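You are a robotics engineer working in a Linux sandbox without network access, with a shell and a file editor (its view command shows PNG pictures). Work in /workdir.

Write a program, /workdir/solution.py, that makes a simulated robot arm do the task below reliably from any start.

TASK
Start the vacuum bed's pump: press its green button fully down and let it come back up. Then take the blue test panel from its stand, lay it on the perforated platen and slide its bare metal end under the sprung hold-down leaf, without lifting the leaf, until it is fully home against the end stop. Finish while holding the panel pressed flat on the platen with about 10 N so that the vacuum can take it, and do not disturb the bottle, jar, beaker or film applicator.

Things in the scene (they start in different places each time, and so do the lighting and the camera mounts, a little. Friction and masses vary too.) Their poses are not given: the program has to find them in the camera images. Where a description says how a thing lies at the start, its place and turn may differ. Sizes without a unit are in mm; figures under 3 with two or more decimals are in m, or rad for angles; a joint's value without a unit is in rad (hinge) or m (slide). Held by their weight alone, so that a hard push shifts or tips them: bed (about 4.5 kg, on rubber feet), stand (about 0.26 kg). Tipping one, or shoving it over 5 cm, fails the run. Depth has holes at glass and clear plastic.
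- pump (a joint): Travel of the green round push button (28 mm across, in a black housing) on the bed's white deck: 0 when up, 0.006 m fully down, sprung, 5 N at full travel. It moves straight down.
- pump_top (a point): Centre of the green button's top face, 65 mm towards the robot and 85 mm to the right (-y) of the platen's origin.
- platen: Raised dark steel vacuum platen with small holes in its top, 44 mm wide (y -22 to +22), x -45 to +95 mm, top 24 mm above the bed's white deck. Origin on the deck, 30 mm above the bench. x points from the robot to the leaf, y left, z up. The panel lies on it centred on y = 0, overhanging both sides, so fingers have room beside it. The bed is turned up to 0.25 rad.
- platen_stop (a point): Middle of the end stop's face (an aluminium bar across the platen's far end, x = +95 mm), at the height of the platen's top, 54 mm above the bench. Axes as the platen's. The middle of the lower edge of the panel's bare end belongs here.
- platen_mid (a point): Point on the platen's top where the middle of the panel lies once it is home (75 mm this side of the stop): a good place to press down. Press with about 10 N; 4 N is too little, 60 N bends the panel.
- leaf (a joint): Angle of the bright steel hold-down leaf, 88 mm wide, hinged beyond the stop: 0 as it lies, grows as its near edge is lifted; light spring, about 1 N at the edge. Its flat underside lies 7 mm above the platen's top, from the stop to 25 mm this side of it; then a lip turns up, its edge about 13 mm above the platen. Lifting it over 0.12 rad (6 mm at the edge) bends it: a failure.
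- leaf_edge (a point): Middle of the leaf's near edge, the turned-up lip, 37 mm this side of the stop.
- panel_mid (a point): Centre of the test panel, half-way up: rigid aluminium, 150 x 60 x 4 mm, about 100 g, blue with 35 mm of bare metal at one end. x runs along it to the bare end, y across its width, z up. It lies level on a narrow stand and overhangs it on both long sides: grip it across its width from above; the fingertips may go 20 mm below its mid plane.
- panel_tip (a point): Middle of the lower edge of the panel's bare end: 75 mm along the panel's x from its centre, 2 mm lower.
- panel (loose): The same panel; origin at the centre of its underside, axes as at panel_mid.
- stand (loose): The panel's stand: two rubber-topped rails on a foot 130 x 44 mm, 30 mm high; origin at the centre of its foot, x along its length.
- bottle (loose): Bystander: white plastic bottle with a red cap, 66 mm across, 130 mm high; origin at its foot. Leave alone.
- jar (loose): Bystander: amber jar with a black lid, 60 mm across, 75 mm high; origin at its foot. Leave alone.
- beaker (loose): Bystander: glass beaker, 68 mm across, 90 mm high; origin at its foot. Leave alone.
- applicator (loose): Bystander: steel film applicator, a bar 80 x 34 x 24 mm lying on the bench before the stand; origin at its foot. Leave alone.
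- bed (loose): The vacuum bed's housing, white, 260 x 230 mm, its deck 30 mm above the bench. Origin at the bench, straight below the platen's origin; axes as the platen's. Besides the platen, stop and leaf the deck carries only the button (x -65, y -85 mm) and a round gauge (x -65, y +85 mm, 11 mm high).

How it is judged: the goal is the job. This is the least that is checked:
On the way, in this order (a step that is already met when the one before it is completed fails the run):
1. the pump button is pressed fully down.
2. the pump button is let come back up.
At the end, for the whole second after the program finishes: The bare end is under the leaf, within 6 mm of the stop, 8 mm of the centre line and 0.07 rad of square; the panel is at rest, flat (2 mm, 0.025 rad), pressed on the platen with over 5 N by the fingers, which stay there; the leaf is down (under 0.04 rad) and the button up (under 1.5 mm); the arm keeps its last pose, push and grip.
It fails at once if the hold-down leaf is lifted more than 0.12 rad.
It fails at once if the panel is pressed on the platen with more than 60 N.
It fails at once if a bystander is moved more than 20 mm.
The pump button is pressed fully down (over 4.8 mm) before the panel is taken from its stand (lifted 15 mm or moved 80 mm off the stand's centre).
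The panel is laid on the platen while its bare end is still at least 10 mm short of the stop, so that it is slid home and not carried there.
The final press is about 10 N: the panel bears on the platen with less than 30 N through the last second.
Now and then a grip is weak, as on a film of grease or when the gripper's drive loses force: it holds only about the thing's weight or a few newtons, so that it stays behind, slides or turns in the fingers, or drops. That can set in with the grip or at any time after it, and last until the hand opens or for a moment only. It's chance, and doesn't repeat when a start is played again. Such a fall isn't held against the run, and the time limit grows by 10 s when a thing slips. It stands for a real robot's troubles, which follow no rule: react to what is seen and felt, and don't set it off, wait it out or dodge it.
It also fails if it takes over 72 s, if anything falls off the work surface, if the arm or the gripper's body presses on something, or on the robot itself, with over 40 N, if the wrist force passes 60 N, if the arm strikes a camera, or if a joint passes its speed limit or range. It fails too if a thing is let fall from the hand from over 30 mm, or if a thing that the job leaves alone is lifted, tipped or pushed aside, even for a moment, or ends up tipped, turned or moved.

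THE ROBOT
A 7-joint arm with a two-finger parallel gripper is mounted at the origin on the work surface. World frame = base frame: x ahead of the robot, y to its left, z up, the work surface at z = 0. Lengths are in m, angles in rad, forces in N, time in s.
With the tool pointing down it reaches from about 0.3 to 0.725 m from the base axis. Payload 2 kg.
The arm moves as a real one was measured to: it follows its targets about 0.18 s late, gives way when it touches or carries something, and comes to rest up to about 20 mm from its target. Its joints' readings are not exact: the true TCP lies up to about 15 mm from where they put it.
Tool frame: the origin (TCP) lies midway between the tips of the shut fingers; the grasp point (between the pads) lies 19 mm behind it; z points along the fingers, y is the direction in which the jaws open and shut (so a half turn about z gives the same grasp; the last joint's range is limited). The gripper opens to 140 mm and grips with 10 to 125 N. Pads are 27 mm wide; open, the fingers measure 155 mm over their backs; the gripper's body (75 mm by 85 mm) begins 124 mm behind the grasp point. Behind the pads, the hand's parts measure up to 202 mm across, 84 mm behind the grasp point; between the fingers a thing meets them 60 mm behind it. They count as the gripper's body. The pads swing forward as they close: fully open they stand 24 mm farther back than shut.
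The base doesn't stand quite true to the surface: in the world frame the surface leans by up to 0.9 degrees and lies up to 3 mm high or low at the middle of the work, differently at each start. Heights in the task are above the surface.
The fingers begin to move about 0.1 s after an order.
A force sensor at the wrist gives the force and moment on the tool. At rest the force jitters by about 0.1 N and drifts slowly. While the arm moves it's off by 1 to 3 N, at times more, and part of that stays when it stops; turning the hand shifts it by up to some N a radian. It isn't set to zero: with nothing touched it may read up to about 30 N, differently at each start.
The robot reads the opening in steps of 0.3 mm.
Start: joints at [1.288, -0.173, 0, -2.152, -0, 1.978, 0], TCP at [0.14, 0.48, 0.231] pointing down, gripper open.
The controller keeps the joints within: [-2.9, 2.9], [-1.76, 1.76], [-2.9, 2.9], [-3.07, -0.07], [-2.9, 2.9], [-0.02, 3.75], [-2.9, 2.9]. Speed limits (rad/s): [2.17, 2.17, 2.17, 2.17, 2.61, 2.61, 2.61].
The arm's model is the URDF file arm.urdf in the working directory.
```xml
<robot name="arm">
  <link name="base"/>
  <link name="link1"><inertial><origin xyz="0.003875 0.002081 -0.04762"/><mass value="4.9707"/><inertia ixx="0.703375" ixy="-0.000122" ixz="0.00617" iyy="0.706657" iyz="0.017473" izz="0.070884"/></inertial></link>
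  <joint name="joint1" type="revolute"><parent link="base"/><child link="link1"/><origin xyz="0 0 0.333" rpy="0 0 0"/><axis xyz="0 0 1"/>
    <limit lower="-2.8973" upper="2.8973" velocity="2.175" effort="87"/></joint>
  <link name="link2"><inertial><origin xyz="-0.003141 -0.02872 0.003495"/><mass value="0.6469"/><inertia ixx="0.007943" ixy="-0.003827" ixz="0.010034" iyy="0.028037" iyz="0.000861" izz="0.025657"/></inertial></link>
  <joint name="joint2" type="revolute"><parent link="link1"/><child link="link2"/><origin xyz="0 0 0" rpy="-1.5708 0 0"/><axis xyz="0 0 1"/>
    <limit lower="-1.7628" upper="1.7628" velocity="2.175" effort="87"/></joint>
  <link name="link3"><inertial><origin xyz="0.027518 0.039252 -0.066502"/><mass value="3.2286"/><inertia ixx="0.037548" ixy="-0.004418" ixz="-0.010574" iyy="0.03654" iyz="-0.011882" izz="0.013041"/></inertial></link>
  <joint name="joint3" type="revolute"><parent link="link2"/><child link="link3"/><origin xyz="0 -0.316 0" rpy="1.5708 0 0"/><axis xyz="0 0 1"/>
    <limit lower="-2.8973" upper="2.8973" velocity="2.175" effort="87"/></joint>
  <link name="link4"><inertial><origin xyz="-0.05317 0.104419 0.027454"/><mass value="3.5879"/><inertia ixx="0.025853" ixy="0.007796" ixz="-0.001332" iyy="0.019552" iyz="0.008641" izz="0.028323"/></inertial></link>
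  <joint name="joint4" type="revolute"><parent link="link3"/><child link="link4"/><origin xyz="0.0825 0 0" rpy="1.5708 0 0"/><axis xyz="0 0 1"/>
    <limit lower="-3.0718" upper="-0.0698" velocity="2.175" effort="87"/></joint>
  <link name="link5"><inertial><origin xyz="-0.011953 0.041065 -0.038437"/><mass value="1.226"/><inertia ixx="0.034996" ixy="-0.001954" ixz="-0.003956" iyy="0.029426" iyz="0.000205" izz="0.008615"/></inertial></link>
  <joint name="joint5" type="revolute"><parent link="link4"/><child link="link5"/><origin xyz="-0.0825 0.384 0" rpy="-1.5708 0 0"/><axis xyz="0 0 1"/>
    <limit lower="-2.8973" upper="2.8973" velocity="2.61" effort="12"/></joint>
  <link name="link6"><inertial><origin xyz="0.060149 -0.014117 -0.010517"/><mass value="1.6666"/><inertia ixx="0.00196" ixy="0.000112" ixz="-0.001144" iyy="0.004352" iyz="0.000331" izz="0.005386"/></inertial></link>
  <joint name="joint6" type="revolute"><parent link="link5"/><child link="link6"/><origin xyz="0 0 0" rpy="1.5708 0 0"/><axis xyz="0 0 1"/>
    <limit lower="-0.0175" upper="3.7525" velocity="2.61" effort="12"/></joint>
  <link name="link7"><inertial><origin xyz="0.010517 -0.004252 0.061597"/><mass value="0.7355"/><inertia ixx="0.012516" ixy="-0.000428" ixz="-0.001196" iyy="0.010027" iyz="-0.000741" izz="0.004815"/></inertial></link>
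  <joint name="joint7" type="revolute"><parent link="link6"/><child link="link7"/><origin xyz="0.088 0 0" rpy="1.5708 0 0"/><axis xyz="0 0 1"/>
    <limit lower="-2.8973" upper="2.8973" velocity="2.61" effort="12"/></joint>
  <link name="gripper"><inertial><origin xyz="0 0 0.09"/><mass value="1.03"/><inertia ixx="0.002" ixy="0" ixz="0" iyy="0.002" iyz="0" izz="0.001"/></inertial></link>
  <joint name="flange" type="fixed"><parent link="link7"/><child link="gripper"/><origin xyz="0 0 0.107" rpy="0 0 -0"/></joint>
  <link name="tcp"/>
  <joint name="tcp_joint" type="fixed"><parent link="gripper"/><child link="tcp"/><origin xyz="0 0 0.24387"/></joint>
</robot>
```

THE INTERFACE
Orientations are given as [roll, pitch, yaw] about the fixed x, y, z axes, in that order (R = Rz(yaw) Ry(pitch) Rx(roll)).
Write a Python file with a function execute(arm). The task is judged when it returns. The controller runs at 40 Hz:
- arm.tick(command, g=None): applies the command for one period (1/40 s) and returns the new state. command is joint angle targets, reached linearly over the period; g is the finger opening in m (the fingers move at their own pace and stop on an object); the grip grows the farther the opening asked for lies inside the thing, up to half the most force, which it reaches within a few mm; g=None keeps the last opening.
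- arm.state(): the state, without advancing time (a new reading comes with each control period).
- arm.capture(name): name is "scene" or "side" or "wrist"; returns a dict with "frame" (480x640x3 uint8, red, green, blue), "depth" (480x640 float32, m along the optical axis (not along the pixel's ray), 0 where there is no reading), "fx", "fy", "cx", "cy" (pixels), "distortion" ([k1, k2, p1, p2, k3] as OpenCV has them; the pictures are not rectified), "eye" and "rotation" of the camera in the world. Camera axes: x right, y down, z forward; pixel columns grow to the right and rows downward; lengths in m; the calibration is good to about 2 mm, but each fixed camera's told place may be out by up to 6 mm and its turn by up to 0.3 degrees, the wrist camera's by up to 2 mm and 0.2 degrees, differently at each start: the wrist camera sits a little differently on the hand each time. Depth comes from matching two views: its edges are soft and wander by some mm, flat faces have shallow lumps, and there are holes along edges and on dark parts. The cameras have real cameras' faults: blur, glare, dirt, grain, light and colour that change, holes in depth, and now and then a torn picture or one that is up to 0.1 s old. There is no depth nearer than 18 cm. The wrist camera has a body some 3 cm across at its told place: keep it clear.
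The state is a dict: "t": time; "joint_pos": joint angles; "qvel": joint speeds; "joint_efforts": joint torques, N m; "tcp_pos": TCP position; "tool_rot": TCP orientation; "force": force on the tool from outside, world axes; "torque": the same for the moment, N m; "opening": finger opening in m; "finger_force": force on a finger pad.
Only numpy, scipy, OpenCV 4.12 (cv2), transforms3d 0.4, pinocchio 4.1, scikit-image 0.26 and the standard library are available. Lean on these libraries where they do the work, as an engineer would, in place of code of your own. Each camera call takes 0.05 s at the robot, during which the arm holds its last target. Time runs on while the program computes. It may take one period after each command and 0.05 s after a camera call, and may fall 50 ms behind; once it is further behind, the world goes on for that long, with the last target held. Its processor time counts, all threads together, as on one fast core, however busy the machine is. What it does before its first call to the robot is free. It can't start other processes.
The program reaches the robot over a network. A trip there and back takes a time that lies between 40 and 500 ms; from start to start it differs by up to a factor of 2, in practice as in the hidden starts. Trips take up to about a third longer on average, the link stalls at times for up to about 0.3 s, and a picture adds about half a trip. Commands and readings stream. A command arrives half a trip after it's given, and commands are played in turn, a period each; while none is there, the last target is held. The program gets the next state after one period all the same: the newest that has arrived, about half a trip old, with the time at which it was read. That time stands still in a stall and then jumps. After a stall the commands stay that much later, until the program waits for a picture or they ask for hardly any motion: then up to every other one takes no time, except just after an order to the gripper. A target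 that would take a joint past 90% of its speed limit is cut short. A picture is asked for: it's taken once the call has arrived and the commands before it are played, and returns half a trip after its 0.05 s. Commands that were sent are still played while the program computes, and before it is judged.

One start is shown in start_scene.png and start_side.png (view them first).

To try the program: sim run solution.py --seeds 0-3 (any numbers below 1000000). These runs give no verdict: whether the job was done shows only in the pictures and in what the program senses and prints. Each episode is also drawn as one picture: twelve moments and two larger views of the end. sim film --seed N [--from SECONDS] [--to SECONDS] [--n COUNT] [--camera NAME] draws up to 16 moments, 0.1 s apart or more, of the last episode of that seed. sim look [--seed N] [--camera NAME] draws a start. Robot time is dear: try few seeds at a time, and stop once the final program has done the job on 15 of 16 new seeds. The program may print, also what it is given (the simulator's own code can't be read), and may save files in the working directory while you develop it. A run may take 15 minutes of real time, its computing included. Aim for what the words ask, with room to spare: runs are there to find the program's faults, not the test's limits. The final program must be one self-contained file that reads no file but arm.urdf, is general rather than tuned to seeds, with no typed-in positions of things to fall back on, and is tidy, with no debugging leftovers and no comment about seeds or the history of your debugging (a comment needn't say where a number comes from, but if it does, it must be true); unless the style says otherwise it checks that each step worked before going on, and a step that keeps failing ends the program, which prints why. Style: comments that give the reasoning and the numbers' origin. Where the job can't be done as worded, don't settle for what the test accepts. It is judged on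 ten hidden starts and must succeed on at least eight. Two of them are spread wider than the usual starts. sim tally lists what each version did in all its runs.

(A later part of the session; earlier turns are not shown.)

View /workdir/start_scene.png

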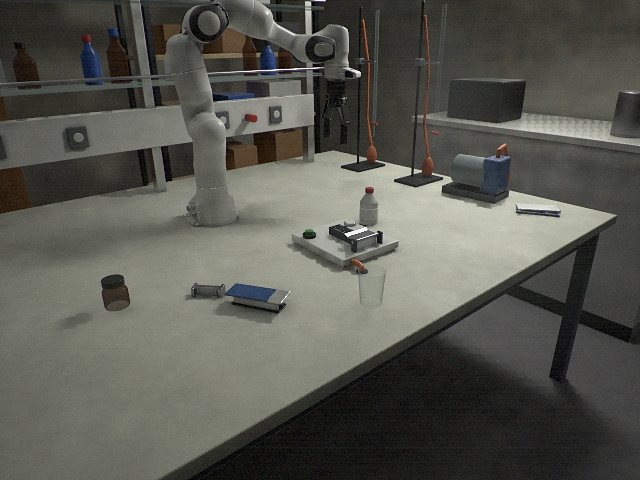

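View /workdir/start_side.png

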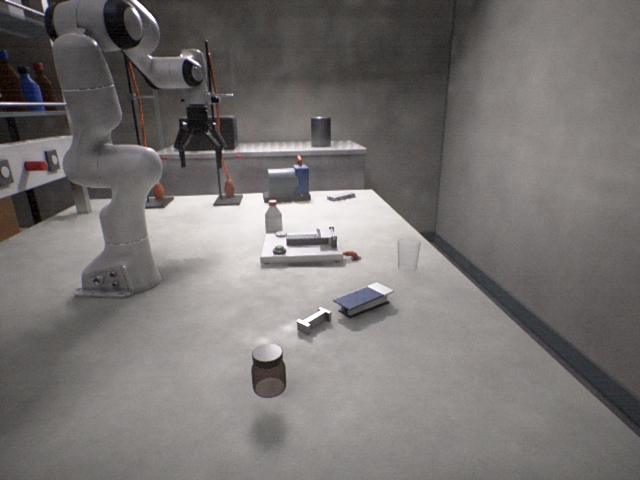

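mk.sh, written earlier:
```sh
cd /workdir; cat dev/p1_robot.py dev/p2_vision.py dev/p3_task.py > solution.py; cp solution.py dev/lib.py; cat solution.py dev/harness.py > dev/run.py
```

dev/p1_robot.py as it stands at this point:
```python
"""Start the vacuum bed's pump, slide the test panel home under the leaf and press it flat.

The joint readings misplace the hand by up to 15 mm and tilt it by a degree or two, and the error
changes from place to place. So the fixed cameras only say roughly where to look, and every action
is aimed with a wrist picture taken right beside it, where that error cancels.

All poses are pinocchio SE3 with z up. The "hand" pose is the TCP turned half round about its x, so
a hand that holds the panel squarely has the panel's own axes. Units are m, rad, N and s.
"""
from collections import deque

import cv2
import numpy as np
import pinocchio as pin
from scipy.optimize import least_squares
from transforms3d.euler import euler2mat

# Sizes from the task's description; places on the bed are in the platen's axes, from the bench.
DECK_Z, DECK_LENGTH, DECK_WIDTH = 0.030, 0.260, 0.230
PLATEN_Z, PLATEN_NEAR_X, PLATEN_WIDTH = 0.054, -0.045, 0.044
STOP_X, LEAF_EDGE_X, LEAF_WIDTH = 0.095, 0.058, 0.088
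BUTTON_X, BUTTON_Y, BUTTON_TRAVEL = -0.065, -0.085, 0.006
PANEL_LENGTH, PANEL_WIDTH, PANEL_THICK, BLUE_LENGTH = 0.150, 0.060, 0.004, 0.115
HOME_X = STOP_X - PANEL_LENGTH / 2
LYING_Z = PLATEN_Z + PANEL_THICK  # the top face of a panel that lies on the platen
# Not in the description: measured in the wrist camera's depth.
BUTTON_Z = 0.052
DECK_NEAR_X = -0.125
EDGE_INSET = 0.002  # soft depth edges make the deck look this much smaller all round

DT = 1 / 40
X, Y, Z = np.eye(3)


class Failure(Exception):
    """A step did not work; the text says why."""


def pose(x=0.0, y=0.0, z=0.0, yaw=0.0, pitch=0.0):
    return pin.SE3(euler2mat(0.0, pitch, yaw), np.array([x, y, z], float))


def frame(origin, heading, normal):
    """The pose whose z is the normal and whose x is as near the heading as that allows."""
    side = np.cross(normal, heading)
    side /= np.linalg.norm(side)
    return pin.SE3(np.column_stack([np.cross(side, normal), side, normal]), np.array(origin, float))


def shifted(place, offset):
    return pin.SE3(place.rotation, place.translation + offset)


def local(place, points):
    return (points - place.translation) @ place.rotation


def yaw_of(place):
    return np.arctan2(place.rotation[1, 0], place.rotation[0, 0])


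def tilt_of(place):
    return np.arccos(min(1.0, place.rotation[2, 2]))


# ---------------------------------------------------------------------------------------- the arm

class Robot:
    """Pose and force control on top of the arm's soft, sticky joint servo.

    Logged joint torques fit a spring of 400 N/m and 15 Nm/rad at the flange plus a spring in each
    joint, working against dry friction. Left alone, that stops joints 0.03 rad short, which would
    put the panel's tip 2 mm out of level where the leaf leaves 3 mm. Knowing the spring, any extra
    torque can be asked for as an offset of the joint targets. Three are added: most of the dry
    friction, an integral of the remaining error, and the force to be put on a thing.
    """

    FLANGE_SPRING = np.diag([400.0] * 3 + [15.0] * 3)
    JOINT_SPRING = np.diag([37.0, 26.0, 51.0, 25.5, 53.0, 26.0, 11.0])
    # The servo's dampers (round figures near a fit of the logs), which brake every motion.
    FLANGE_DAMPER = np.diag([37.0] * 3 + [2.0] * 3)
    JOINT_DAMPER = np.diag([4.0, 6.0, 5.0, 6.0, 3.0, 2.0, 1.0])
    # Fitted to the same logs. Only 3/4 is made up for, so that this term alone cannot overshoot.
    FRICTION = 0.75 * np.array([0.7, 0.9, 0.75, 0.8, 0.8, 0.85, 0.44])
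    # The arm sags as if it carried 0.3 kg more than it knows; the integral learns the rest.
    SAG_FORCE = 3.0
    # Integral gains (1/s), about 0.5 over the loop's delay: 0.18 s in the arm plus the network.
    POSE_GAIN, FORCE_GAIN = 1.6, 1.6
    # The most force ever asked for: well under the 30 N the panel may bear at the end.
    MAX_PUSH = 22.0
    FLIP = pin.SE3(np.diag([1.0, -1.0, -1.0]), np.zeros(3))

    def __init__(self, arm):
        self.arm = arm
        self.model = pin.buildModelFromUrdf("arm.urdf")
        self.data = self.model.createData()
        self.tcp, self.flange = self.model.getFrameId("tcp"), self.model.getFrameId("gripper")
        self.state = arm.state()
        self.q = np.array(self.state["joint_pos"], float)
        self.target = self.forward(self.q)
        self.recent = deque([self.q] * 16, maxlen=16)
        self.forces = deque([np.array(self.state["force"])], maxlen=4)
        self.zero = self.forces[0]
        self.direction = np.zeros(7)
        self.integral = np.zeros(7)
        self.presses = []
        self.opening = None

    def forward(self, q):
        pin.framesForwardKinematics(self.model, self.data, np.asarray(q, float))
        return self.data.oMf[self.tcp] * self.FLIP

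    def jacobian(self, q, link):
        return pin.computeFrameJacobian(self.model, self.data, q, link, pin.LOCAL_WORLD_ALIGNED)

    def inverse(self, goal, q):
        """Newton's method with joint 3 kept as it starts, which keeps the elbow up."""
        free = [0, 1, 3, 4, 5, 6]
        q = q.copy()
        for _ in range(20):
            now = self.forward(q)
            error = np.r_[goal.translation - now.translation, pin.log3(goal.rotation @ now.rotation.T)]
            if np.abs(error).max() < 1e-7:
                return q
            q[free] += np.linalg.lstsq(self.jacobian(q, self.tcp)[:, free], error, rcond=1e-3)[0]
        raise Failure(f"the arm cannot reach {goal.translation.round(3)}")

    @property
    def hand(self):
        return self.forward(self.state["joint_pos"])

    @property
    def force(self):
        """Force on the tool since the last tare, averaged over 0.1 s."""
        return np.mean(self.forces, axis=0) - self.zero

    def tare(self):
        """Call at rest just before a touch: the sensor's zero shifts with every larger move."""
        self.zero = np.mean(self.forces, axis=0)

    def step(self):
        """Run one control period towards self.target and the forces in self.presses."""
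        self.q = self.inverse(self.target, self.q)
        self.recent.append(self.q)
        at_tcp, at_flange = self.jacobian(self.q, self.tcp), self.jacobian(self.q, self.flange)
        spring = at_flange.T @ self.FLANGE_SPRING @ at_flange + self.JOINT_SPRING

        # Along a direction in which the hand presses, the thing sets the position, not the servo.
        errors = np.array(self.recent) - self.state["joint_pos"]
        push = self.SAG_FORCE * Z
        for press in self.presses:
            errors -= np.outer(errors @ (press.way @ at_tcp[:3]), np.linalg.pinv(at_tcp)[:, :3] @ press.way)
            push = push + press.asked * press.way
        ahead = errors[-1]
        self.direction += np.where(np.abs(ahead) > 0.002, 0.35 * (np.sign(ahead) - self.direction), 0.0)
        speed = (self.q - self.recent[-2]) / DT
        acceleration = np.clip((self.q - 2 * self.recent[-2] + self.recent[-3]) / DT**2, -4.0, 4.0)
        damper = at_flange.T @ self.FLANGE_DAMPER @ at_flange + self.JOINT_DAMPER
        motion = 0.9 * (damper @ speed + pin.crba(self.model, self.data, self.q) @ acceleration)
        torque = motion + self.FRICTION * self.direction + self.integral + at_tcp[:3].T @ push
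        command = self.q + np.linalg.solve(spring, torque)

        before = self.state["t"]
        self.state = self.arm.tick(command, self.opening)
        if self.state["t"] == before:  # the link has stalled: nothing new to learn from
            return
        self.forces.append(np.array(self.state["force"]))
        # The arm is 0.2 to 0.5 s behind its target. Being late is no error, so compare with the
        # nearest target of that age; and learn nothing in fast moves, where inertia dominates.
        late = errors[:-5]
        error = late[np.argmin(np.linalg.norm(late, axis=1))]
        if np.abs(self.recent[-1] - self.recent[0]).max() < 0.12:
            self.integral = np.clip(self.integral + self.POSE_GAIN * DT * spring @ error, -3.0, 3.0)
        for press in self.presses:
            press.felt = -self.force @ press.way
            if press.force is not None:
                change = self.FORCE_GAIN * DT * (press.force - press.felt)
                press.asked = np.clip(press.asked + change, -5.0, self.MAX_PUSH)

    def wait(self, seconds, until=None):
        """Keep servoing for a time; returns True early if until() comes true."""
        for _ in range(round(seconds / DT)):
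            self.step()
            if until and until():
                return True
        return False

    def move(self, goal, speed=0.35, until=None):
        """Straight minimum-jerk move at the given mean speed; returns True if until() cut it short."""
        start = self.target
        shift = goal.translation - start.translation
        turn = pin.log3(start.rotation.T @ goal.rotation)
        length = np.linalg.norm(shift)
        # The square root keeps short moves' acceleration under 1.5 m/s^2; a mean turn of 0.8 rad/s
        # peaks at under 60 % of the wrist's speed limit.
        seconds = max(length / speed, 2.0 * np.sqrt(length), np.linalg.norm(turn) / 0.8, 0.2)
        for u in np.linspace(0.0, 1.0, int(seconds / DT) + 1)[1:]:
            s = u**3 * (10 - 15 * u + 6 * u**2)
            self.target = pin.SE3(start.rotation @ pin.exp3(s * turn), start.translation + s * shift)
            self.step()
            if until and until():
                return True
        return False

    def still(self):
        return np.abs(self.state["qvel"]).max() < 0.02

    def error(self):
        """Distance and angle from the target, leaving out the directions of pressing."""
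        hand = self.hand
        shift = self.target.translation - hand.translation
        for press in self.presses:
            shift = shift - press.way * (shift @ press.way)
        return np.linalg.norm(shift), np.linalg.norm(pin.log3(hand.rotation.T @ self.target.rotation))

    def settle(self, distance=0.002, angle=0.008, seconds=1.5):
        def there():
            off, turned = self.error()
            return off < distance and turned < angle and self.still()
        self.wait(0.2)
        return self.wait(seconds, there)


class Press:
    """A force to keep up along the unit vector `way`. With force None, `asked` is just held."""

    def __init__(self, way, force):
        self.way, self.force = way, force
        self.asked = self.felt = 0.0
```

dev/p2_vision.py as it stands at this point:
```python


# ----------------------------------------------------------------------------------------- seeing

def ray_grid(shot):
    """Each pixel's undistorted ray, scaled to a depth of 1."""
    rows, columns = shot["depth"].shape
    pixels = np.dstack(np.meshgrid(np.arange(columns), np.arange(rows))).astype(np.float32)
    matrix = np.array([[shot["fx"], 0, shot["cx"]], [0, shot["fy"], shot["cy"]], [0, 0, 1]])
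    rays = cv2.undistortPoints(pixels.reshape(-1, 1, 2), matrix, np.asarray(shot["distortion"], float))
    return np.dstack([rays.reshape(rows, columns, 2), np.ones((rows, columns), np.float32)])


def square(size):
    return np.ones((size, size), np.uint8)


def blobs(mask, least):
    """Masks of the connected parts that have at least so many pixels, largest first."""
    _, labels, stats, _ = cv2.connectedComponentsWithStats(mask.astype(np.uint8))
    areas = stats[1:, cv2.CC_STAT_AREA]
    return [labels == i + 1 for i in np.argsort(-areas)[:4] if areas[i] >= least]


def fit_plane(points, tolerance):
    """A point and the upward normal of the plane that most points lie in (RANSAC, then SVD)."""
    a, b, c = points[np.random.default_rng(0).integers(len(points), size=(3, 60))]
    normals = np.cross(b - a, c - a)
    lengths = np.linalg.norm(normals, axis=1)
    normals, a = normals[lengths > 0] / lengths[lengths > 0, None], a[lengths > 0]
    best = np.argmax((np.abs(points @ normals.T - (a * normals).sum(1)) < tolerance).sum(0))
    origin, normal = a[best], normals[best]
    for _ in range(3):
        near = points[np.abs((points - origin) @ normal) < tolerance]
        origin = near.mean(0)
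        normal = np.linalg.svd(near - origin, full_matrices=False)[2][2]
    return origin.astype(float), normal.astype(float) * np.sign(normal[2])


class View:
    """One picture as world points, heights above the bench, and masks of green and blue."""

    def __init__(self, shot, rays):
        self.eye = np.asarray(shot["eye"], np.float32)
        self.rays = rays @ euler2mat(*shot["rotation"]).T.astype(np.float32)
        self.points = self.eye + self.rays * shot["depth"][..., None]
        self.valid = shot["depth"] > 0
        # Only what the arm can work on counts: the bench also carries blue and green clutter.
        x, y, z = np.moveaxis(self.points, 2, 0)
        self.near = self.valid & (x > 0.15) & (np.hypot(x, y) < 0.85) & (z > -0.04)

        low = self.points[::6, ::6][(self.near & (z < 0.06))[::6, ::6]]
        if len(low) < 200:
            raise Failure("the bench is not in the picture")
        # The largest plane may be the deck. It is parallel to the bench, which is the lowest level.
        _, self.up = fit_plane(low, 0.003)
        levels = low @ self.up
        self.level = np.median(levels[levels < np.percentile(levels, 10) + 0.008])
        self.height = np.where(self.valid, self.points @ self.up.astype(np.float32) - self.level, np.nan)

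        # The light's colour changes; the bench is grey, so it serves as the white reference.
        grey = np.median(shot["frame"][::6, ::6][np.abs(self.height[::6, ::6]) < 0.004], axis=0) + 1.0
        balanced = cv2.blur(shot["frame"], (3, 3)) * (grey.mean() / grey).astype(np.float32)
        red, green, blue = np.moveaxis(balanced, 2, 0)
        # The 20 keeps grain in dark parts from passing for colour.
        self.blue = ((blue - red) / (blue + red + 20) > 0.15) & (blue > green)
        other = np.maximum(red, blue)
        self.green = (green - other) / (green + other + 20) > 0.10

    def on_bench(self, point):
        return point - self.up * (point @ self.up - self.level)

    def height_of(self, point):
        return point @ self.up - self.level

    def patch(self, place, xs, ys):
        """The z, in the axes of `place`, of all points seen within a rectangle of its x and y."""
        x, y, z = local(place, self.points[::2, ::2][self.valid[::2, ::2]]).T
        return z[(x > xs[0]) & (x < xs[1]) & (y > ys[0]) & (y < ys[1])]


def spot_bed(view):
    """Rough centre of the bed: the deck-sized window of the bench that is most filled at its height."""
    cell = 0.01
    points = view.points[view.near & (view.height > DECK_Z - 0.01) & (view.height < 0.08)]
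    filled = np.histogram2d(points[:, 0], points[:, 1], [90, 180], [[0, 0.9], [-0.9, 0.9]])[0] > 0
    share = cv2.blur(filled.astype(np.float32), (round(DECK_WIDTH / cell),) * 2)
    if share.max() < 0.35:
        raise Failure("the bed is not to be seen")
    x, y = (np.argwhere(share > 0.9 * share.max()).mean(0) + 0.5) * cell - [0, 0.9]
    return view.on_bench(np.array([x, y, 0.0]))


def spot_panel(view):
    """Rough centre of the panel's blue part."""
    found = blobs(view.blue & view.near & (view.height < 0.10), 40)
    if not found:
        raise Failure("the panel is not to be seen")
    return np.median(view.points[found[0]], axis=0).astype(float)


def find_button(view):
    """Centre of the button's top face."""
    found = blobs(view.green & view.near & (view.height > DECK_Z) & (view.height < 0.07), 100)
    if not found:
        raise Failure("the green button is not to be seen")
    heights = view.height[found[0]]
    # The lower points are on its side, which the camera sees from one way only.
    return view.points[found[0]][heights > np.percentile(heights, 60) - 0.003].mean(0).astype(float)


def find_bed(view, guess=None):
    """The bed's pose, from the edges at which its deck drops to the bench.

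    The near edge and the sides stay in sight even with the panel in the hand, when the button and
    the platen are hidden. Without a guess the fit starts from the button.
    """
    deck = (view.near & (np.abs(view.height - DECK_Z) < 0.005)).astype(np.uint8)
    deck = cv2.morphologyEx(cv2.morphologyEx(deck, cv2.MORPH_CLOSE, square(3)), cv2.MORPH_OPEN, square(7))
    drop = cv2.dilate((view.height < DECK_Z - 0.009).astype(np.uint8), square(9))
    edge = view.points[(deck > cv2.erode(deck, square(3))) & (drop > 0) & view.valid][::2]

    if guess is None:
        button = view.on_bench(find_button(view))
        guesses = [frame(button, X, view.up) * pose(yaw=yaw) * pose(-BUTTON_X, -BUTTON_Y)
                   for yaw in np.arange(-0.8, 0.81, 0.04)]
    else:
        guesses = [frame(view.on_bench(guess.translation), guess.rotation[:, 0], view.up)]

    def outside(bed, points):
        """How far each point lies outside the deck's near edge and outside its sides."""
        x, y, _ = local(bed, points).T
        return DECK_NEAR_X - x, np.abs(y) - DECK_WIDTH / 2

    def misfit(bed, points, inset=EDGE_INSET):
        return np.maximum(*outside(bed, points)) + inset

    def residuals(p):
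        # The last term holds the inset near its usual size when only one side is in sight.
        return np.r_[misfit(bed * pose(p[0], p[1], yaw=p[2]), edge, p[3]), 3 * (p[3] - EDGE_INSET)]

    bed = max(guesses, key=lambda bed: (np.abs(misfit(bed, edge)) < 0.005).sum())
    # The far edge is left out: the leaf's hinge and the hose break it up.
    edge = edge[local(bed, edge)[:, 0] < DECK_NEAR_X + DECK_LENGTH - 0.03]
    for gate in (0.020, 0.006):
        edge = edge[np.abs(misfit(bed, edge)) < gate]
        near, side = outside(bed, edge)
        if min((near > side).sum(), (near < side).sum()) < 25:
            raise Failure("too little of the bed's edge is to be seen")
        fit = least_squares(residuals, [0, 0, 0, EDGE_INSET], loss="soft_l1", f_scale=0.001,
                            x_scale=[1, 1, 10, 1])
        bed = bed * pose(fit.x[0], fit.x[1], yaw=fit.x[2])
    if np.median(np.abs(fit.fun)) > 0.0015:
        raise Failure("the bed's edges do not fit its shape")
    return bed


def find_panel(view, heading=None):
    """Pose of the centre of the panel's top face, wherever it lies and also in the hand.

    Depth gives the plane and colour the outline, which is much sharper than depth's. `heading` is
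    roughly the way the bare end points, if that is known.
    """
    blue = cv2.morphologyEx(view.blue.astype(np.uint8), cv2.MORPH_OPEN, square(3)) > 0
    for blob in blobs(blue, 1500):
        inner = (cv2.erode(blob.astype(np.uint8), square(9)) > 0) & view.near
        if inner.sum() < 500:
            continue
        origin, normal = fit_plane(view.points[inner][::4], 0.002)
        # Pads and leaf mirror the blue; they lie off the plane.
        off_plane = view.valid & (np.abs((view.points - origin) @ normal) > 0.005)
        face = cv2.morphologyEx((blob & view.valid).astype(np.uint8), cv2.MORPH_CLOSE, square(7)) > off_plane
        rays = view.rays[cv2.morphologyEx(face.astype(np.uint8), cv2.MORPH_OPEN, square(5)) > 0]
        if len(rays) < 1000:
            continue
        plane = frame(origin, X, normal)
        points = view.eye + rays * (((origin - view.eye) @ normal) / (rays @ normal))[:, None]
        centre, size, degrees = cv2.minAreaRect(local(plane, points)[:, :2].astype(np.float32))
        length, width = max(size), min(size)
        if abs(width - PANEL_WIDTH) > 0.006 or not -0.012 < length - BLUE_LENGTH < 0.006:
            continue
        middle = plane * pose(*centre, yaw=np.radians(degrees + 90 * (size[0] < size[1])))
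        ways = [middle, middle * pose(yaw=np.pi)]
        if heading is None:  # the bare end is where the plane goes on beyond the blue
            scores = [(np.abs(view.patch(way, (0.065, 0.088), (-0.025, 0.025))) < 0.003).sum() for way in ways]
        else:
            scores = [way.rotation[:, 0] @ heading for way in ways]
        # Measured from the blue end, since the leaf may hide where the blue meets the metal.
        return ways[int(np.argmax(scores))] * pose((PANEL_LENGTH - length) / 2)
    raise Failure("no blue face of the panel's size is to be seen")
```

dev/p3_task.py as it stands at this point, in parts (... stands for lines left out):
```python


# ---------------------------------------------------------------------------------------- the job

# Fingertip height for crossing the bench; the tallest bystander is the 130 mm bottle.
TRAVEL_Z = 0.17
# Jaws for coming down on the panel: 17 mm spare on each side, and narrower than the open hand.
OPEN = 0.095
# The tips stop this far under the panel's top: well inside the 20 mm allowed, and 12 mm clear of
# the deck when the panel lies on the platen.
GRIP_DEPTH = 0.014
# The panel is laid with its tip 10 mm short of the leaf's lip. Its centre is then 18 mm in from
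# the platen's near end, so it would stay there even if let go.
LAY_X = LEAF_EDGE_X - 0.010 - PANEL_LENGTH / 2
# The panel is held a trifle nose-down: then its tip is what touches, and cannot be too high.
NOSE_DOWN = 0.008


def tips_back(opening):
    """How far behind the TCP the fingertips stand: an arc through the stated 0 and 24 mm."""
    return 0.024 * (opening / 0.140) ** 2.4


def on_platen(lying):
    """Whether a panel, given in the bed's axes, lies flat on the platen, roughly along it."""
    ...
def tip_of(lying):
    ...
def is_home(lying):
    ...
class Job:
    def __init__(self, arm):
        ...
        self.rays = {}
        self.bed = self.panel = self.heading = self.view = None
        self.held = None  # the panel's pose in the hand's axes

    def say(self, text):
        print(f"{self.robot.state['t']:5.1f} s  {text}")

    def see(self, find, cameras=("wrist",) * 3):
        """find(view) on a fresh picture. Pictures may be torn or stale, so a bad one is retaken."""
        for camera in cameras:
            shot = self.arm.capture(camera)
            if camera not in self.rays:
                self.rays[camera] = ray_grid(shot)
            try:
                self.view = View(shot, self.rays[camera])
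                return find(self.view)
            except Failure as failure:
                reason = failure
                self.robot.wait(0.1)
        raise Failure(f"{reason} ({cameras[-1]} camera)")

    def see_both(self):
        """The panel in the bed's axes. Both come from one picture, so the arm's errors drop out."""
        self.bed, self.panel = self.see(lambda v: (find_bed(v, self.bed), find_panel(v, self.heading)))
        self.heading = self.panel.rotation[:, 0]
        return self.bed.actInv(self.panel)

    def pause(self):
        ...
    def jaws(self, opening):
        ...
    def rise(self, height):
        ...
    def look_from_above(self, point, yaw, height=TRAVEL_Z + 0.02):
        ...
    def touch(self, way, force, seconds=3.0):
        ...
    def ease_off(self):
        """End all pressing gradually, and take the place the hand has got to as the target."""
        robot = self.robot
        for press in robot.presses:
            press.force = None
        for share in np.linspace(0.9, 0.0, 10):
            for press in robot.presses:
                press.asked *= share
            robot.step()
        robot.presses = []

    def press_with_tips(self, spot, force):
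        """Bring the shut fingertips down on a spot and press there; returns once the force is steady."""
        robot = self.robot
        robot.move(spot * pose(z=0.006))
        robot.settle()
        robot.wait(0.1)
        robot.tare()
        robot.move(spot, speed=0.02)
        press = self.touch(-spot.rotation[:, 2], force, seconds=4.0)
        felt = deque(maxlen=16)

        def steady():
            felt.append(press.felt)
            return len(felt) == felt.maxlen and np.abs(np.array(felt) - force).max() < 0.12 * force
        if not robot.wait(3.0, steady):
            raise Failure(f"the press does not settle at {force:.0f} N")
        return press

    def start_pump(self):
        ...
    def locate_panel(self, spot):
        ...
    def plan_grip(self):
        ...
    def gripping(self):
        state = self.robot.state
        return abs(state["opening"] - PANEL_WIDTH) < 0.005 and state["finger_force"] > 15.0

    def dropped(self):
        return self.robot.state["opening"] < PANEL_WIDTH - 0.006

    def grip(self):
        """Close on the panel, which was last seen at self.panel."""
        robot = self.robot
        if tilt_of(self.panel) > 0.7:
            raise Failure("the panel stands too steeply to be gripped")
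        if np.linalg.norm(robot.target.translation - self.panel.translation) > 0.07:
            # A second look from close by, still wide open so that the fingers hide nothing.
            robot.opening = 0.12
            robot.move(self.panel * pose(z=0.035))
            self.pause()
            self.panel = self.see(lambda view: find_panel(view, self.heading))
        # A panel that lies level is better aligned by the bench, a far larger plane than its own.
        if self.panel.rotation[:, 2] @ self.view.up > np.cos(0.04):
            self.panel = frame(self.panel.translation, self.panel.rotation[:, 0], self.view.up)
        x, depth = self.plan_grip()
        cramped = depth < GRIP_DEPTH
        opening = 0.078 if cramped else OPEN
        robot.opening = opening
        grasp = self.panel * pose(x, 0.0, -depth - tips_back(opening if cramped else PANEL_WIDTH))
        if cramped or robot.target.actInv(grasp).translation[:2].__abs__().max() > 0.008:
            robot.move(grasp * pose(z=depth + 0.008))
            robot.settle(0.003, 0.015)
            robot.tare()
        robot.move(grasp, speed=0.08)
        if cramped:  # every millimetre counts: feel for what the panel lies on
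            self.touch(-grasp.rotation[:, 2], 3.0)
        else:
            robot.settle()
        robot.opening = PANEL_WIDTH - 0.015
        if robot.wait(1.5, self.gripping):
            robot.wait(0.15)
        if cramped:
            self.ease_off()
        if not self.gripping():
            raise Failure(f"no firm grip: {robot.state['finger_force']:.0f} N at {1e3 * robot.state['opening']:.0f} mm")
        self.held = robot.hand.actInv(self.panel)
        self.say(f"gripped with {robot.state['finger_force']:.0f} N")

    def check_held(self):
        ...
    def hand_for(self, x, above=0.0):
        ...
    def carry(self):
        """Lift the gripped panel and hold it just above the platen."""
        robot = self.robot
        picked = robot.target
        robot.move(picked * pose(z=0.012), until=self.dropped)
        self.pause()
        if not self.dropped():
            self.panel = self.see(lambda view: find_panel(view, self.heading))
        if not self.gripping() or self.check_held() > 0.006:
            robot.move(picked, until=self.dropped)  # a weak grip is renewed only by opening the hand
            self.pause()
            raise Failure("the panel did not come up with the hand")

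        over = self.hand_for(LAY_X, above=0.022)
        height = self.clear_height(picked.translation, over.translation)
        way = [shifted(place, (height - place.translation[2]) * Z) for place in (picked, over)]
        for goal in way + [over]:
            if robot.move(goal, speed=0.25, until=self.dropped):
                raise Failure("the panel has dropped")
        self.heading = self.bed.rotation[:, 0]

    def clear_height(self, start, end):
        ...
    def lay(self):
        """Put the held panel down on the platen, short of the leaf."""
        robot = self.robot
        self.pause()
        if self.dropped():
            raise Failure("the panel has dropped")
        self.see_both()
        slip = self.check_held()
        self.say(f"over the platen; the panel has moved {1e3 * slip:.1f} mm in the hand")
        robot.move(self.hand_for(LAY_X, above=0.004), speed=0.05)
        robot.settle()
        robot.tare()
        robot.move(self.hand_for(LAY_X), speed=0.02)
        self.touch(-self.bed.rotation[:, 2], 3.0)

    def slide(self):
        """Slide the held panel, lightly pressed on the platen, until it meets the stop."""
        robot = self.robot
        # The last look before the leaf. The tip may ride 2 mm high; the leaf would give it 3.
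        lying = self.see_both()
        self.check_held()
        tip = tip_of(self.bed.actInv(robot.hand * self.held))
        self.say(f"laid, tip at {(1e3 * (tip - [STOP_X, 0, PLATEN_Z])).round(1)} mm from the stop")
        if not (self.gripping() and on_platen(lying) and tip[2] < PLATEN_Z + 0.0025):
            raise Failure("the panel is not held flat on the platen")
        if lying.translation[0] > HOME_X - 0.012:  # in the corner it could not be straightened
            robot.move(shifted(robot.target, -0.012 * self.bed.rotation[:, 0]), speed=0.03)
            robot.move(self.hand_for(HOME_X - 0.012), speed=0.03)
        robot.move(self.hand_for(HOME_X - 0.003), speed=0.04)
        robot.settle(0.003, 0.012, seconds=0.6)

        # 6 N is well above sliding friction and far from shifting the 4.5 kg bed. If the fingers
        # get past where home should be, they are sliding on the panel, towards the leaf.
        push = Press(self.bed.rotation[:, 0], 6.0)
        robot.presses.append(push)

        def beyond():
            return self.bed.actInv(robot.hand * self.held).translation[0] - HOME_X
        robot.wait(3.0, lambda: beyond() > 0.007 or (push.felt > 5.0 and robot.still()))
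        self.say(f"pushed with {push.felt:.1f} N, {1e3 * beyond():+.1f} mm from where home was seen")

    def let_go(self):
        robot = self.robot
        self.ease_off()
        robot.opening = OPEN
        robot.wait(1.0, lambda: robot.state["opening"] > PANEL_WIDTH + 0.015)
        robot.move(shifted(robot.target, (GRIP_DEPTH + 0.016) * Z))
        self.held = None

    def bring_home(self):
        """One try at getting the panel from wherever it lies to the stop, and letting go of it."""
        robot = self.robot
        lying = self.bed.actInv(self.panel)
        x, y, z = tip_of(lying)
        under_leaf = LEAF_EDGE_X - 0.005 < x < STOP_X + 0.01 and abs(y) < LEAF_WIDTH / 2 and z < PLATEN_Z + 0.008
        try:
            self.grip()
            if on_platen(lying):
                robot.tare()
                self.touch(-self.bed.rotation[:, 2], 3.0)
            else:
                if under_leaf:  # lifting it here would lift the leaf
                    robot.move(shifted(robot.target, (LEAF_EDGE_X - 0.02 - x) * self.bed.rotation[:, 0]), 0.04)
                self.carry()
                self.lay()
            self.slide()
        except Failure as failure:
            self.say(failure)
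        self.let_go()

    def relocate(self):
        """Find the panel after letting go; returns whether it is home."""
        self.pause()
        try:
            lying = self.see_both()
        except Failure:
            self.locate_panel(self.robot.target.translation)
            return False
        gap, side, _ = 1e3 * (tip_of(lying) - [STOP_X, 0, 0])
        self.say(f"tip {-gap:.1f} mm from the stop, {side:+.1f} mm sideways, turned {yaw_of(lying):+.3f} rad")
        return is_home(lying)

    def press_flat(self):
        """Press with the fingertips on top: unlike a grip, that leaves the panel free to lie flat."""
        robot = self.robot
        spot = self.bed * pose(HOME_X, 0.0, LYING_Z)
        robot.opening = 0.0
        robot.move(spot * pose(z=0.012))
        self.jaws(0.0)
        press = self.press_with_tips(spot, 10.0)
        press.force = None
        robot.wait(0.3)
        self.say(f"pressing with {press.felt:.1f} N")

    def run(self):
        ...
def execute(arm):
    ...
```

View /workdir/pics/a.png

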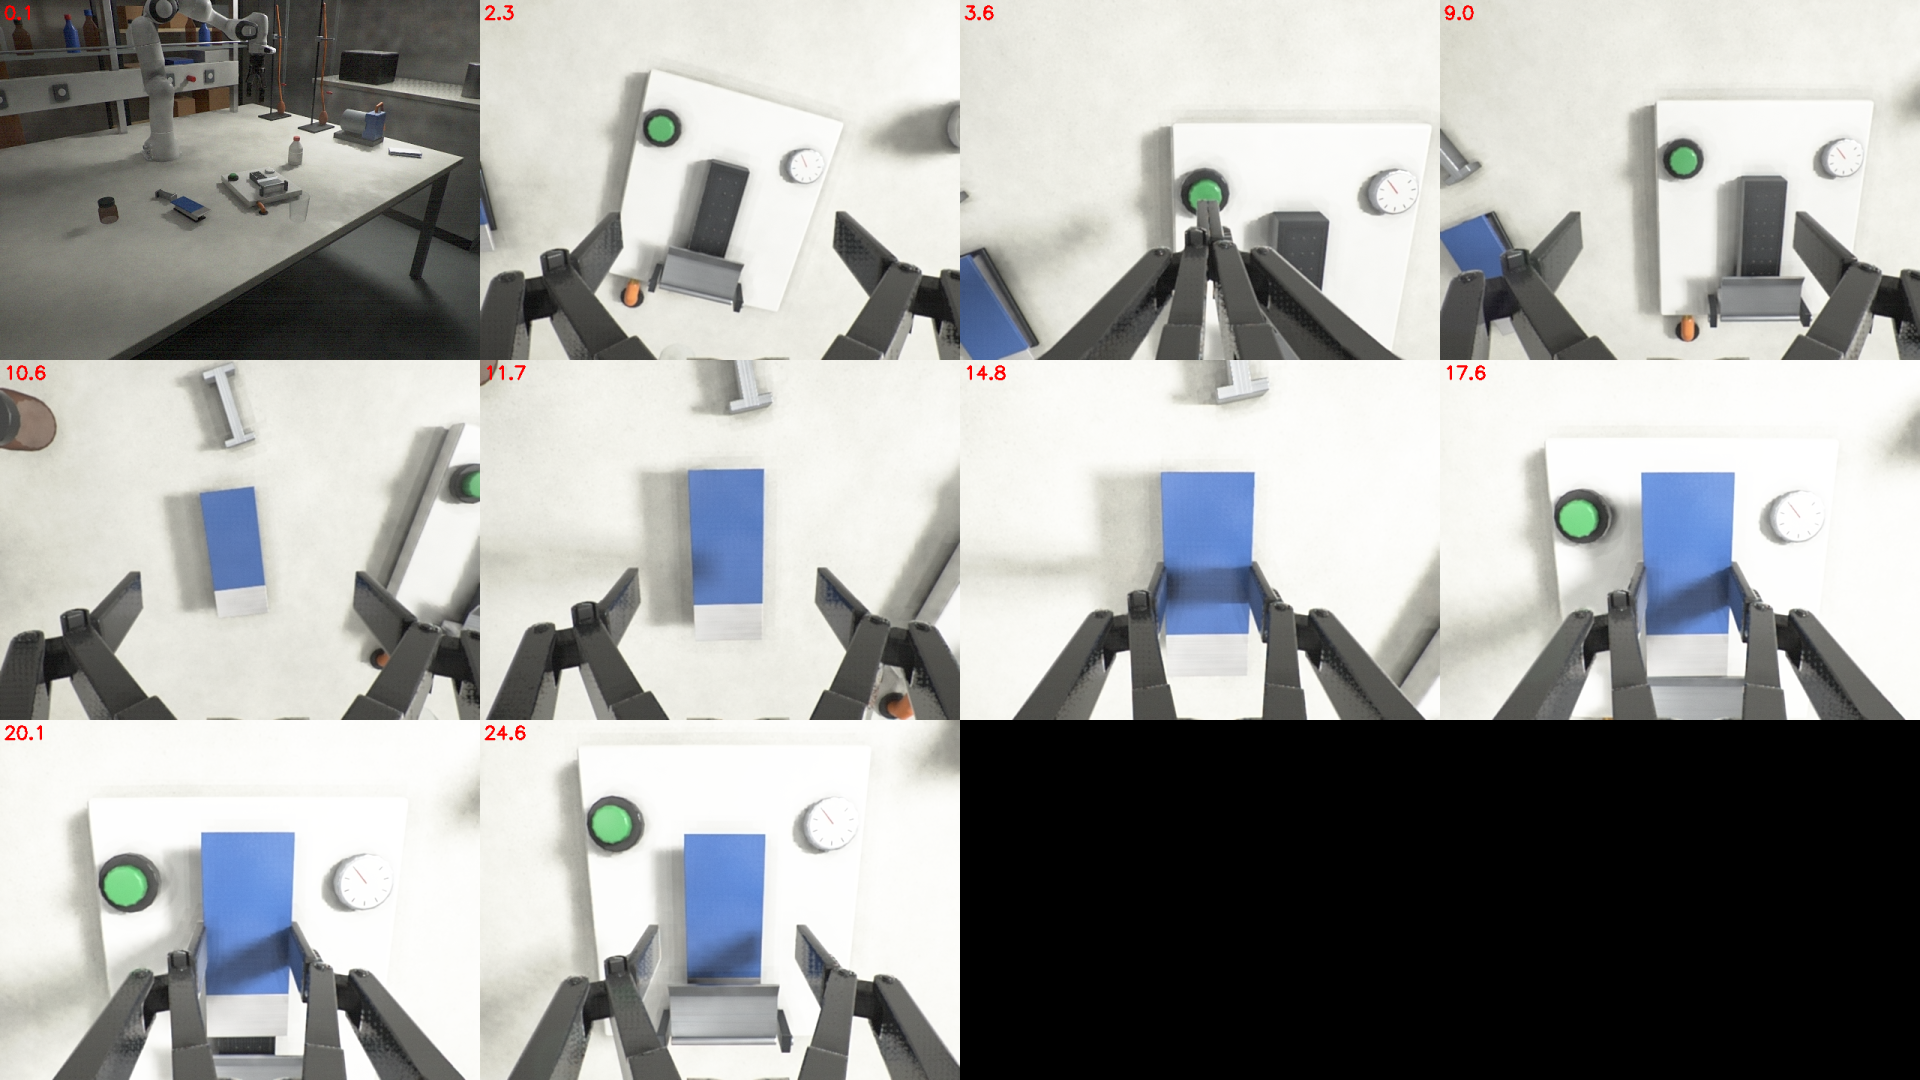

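```bash
cd /workdir; python3 - <<'E'
def edit(f,*pairs):
    s=open(f).read()
    for a,b in pairs:
        assert s.count(a)==1,(a,s.count(a))
        s=s.replace(a,b)
    open(f,"w").write(s)
edit("dev/p1_robot.py",
('''        """Run one control period towards self.target and the forces in self.presses."""''',
'''        """One period towards self.target and self.presses; returns whether a new reading came."""'''),
('''            return
        self.forces''','''            return False
        self.forces'''),
('''        if np.abs(self.recent[-1] - self.recent[0]).max() < 0.12:
''','''        if np.abs(self.recent[-1] - self.recent[0]).max() < 0.12:
            error = error / max(1.0, np.abs(error).max() / 0.015)  # a stall must not wind it up
'''),
('''-5.0, self.MAX_PUSH)
''','''-5.0, self.MAX_PUSH)
        return True
'''),
('''        """Keep servoing for a time; returns True early if until() comes true."""
        for _ in range(round(seconds / DT)):
            self.step()
            if until and until():
                return True
''','''        """Keep servoing for a time, stalls not counted; returns True early if until() comes true."""
        while seconds > 0:
            if self.step():
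                seconds -= DT
                if until and until():
                    return True
'''),
("self.wait(0.2)\n","self.wait(0.3)\n"),
("    POSE_GAIN, FORCE_GAIN = 1.6, 1.6","    POSE_GAIN, FORCE_GAIN = 1.8, 1.4"),
)
edit("dev/p2_vision.py",
("def find_panel(view, heading=None):","def find_panel(view, heading=None, hidden=0.012):"),
("roughly the way the bare end points, if that is known.","roughly the way the bare end points, if that is known; up to `hidden` of the blue part's length\n    may be covered at that end."),
("not -0.012 < length","not -hidden < length"))
edit("dev/p3_task.py",
('''        for camera in cameras:
            shot = self.arm.capture(camera)
''','''        for camera in cameras:
            shot = self.capture(camera)
'''),
('''    def see(self, find,''','''    def capture(self, camera):
        """A picture may be 0.1 s old, so it is taken again if the hand was still moving."""
        robot = self.robot
        for _ in range(3):
            before = robot.hand
            shot = self.arm.capture(camera)
            robot.state = self.arm.state()
            moved = before.actInv(robot.hand)
            if camera != "wrist" or np.linalg.norm(moved.translation) < 0.002:
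                break
            self.pause()
        return shot

    def see(self, find,'''),
('''    def see_both(self):''','''    def see_both(self, **options):'''),
('''self.see(lambda v: (find_bed(v, self.bed), find_panel(v, self.heading)))''','''self.see(
            lambda view: (find_bed(view, self.bed), find_panel(view, self.heading, **options)))'''),
('''        """End all pressing gradually, and take the place the hand has got to as the target."""
        robot = self.robot
        for press in robot.presses:
            press.force = None
''','''        """End all pressing gradually, and take the place the hand has got to as the target."""
        robot = self.robot
        for press in robot.presses:
            press.force = None
            robot.retarget(press.way)
'''),
("felt = deque(maxlen=16)","felt = deque(maxlen=28)"),
("< 0.12 * force","< 0.1 * force"),
("robot.wait(3.0, steady)","robot.wait(5.0, steady)"),
('''        return abs(state["opening"] - PANEL_WIDTH) < 0.005 and state["finger_force"] > 15.0''',
'''        return not self.dropped() and state["opening"] < PANEL_WIDTH + 0.004 and state["finger_force"] > 15.0'''),
('''        return self.robot.state["opening"] < PANEL_WIDTH - 0.006''','''        """The pads give: a firmly held panel reads 56.5 mm, and empty fingers go on to SQUEEZE."""
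        return self.robot.state["opening"] < PANEL_WIDTH - 0.010'''),
("robot.opening = PANEL_WIDTH - 0.015","robot.opening = SQUEEZE"),
("OPEN = 0.095\n","OPEN = 0.095\n# Far enough inside the panel's width for the full grip, and to show at once when it is gone.\nSQUEEZE = 0.042\n"),
("robot.move(picked * pose(z=0.012), until","robot.move(picked * pose(z=0.016), until"),
('''        over = self.hand_for(LAY_X, above=0.022)
''','''        over = self.hand_for(LAY_X)
'''),
('''        way = [shifted(place, (height - place.translation[2]) * Z) for place in (picked, over)]
        for goal in way + [over]:
            if robot.move(goal, speed=0.25, until=self.dropped):
''','''        for place in (picked, over):
            if robot.move(shifted(place, (height - place.translation[2]) * Z), 0.25, self.dropped):
'''),
('''        robot.move(self.hand_for(LAY_X, above=0.004), speed=0.05)
        robot.settle()
''','''        if robot.move(self.hand_for(LAY_X, above=0.005), 0.07, self.dropped):
            raise Failure("the panel has dropped")
        robot.settle(0.003)
'''),
('''        robot.move(self.hand_for(LAY_X), speed=0.02)
        self.touch(-self.bed.rotation[:, 2], 3.0)''','''        robot.move(self.hand_for(LAY_X), speed=0.02)
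        self.touch(-self.bed.rotation[:, 2], SLIDE_FORCE)'''),
('''                self.touch(-self.bed.rotation[:, 2], 3.0)''','''                self.touch(-self.bed.rotation[:, 2], SLIDE_FORCE)'''),
("NOSE_DOWN = 0.008\n","NOSE_DOWN = 0.008\n# Keeps the panel down while it slides, although the arm's friction makes it vary by 2 N or so.\nSLIDE_FORCE = 4.5\n"),
('''        self.check_held()
        tip =''','''        slip = self.check_held()
        tip ='''),
("if not (self.gripping() and on_platen","if not (self.gripping() and slip < 0.006 and on_platen"),
("robot.move(self.hand_for(HOME_X - 0.003), speed=0.04)","robot.move(self.hand_for(HOME_X - 0.002), speed=0.025)"),
('''    def let_go(self):
        robot = self.robot
        self.ease_off()
''','''    def let_go(self):
        """Open the hand and lift it clear. A panel still in the air is first lowered until it rests."""
        robot = self.robot
        if self.held is not None and not robot.presses:
            self.pause()
            robot.tare()
            room = self.view.height_of(robot.target.translation)
            if robot.move(shifted(robot.target, -room * Z), 0.025, lambda: self.dropped() or robot.force[2] > 3.0):
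                robot.retarget(Z)
        self.ease_off()
'''),
('''        try:
            lying = self.see_both()
        except Failure:
            self.locate_panel(self.robot.target.translation)
            return False
''','''        spot = self.robot.target.translation
        try:
            spot = self.see(lambda view: find_panel(view, self.heading), ("wrist",) * 2).translation
            lying = self.see_both() if on_platen(self.bed.actInv(pose(*spot, yaw_of(self.bed)))) else None
        except Failure:
            lying = None
        if lying is None:
            self.locate_panel(spot)
            return False
'''),
('''        press.force = None
        robot.wait(0.3)
        self.say(f"pressing with {press.felt:.1f} N")
''','''        lying = self.see_both(hidden=0.06)  # the shut fingers cover the far half
        self.say(self.describe(lying))
        press.force = None
        robot.wait(0.3)
        self.say(f"pressing with {press.felt:.1f} N")
'''),
('''        gap, side, _ = 1e3 * (tip_of(lying) - [STOP_X, 0, 0])
        self.say(f"tip {-gap:.1f} mm from the stop, {side:+.1f} mm sideways, turned {yaw_of(lying):+.3f} rad")
        return is_home(lying)
''','''        self.say(self.describe(lying))
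        return is_home(lying)

    def describe(self,lying):
        gap, side, _ = 1e3 * (tip_of(lying) - [STOP_X, 0, 0])
        return f"tip {-gap:.1f} mm from the stop, {side:+.1f} mm sideways, turned {yaw_of(lying):+.3f} rad"
'''),
)
edit("dev/p1_robot.py",('''    def still(self):''','''    def retarget(self, way):
        """Along one direction, make the place where the hand is now its target, without a jerk."""
        self.target = shifted(self.target, way * (way @ (self.hand.translation - self.target.translation)))
        self.q = self.inverse(self.target, self.q)
        self.recent.extend([self.q] * self.recent.maxlen)

    def still(self):'''))
E
sh dev/mk.sh; time sim run dev/run.py --seeds 1-4
```

```text
seed 1: ran (32.74 s, 0.1 s of it while the program computed)
  peaks (forces smoothed over 0.04 s; joint_speed as a share of its limit): {'wrist_N': 15.98, 'joint_speed': 0.91}
  printed:
      7.4 s  button: 11.7 N at 7.9 mm down, 4.8 mm off centre
      9.1 s  pump started, button up again at 51.7 mm
     14.4 s  gripped with 64 N
     18.2 s  over the platen; the panel has moved 1.1 mm in the hand
     20.7 s  laid, tip at [-48.1  -1.7  -0.5] mm from the stop
     24.1 s  pushed with 5.0 N, +1.5 mm from where home was seen
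     28.0 s  no blue face of the panel's size is to be seen (wrist camera)
     29.6 s  no blue face of the panel's size is to be seen (wrist camera)
     31.2 s  no blue face of the panel's size is to be seen (wrist camera)
     31.4 s  giving up: the panel cannot be found
    log 173875 cpu 5.0
seed 2: ran (32.43 s, 0.05 s of it while the program computed)
  peaks (forces smoothed over 0.04 s; joint_speed as a share of its limit): {'wrist_N': 13.65, 'joint_speed': 0.55}
  printed:
      8.2 s  button: 12.1 N at 6.0 mm down, 0.3 mm off centre
     10.0 s  pump started, button up again at 51.9 mm
     15.1 s  gripped with 63 N
     19.3 s  over the platen; the panel has moved 0.9 mm in the hand
     21.7 s  laid, tip at [-46.1  -0.    0.3] mm from the stop
     25.0 s  pushed with 5.1 N, +1.0 mm from where home was seen
     26.8 s  tip -1.1 mm from the stop, +0.6 mm sideways, turned -0.002 rad
     30.4 s  tip -0.7 mm from the stop, +0.5 mm sideways, turned -0.000 rad
     30.9 s  pressing with 10.7 N
    log 173875 cpu 4.9
seed 3: ran (31.77 s)
  peaks (forces smoothed over 0.04 s; joint_speed as a share of its limit): {'wrist_N': 16.46, 'joint_speed': 0.9}
  printed:
      8.7 s  button: 12.9 N at 8.6 mm down, 2.6 mm off centre
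     10.4 s  pump started, button up again at 52.0 mm
     15.3 s  gripped with 64 N
     18.2 s  over the platen; the panel has moved 1.0 mm in the hand
     20.9 s  laid, tip at [-46.7  -2.4  -0.3] mm from the stop
     24.8 s  pushed with 5.1 N, +1.4 mm from where home was seen
     26.4 s  tip -1.1 mm from the stop, +0.8 mm sideways, turned +0.004 rad
     30.1 s  tip -0.8 mm from the stop, +0.7 mm sideways, turned +0.002 rad
     30.4 s  pressing with 10.9 N
    log 173875 cpu 4.4
seed 4: ran (41.79 s, 0.12 s of it while the program computed)
  peaks (forces smoothed over 0.04 s; joint_speed as a share of its limit): {'wrist_N': 17.66, 'joint_speed': 0.57}
  printed:
     11.3 s  the press does not settle at 12 N
     16.5 s  button: 12.7 N at 6.2 mm down, 1.2 mm off centre
     18.3 s  pump started, button up again at 51.9 mm
     23.6 s  gripped with 64 N
     27.4 s  over the platen; the panel has moved 1.4 mm in the hand
     30.4 s  laid, tip at [-46.3   0.9   0.1] mm from the stop
     34.2 s  pushed with 5.0 N, +1.5 mm from where home was seen
     36.1 s  tip -0.6 mm from the stop, -0.2 mm sideways, turned +0.000 rad
     39.9 s  tip -1.1 mm from the stop, -0.0 mm sideways, turned +0.000 rad
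     40.3 s  pressing with 10.8 N
    log 173875 cpu 5.2
seed 1 drawn, picture: /workdir/pics/film_6_1.png
seed 2 drawn, picture: /workdir/pics/film_6_2.png
seed 3 drawn, picture: /workdir/pics/film_6_3.png
seed 4 drawn, picture: /workdir/pics/film_6_4.png
4 run

real	2m33.302s
user	0m0.080s
sys	0m0.029s
```

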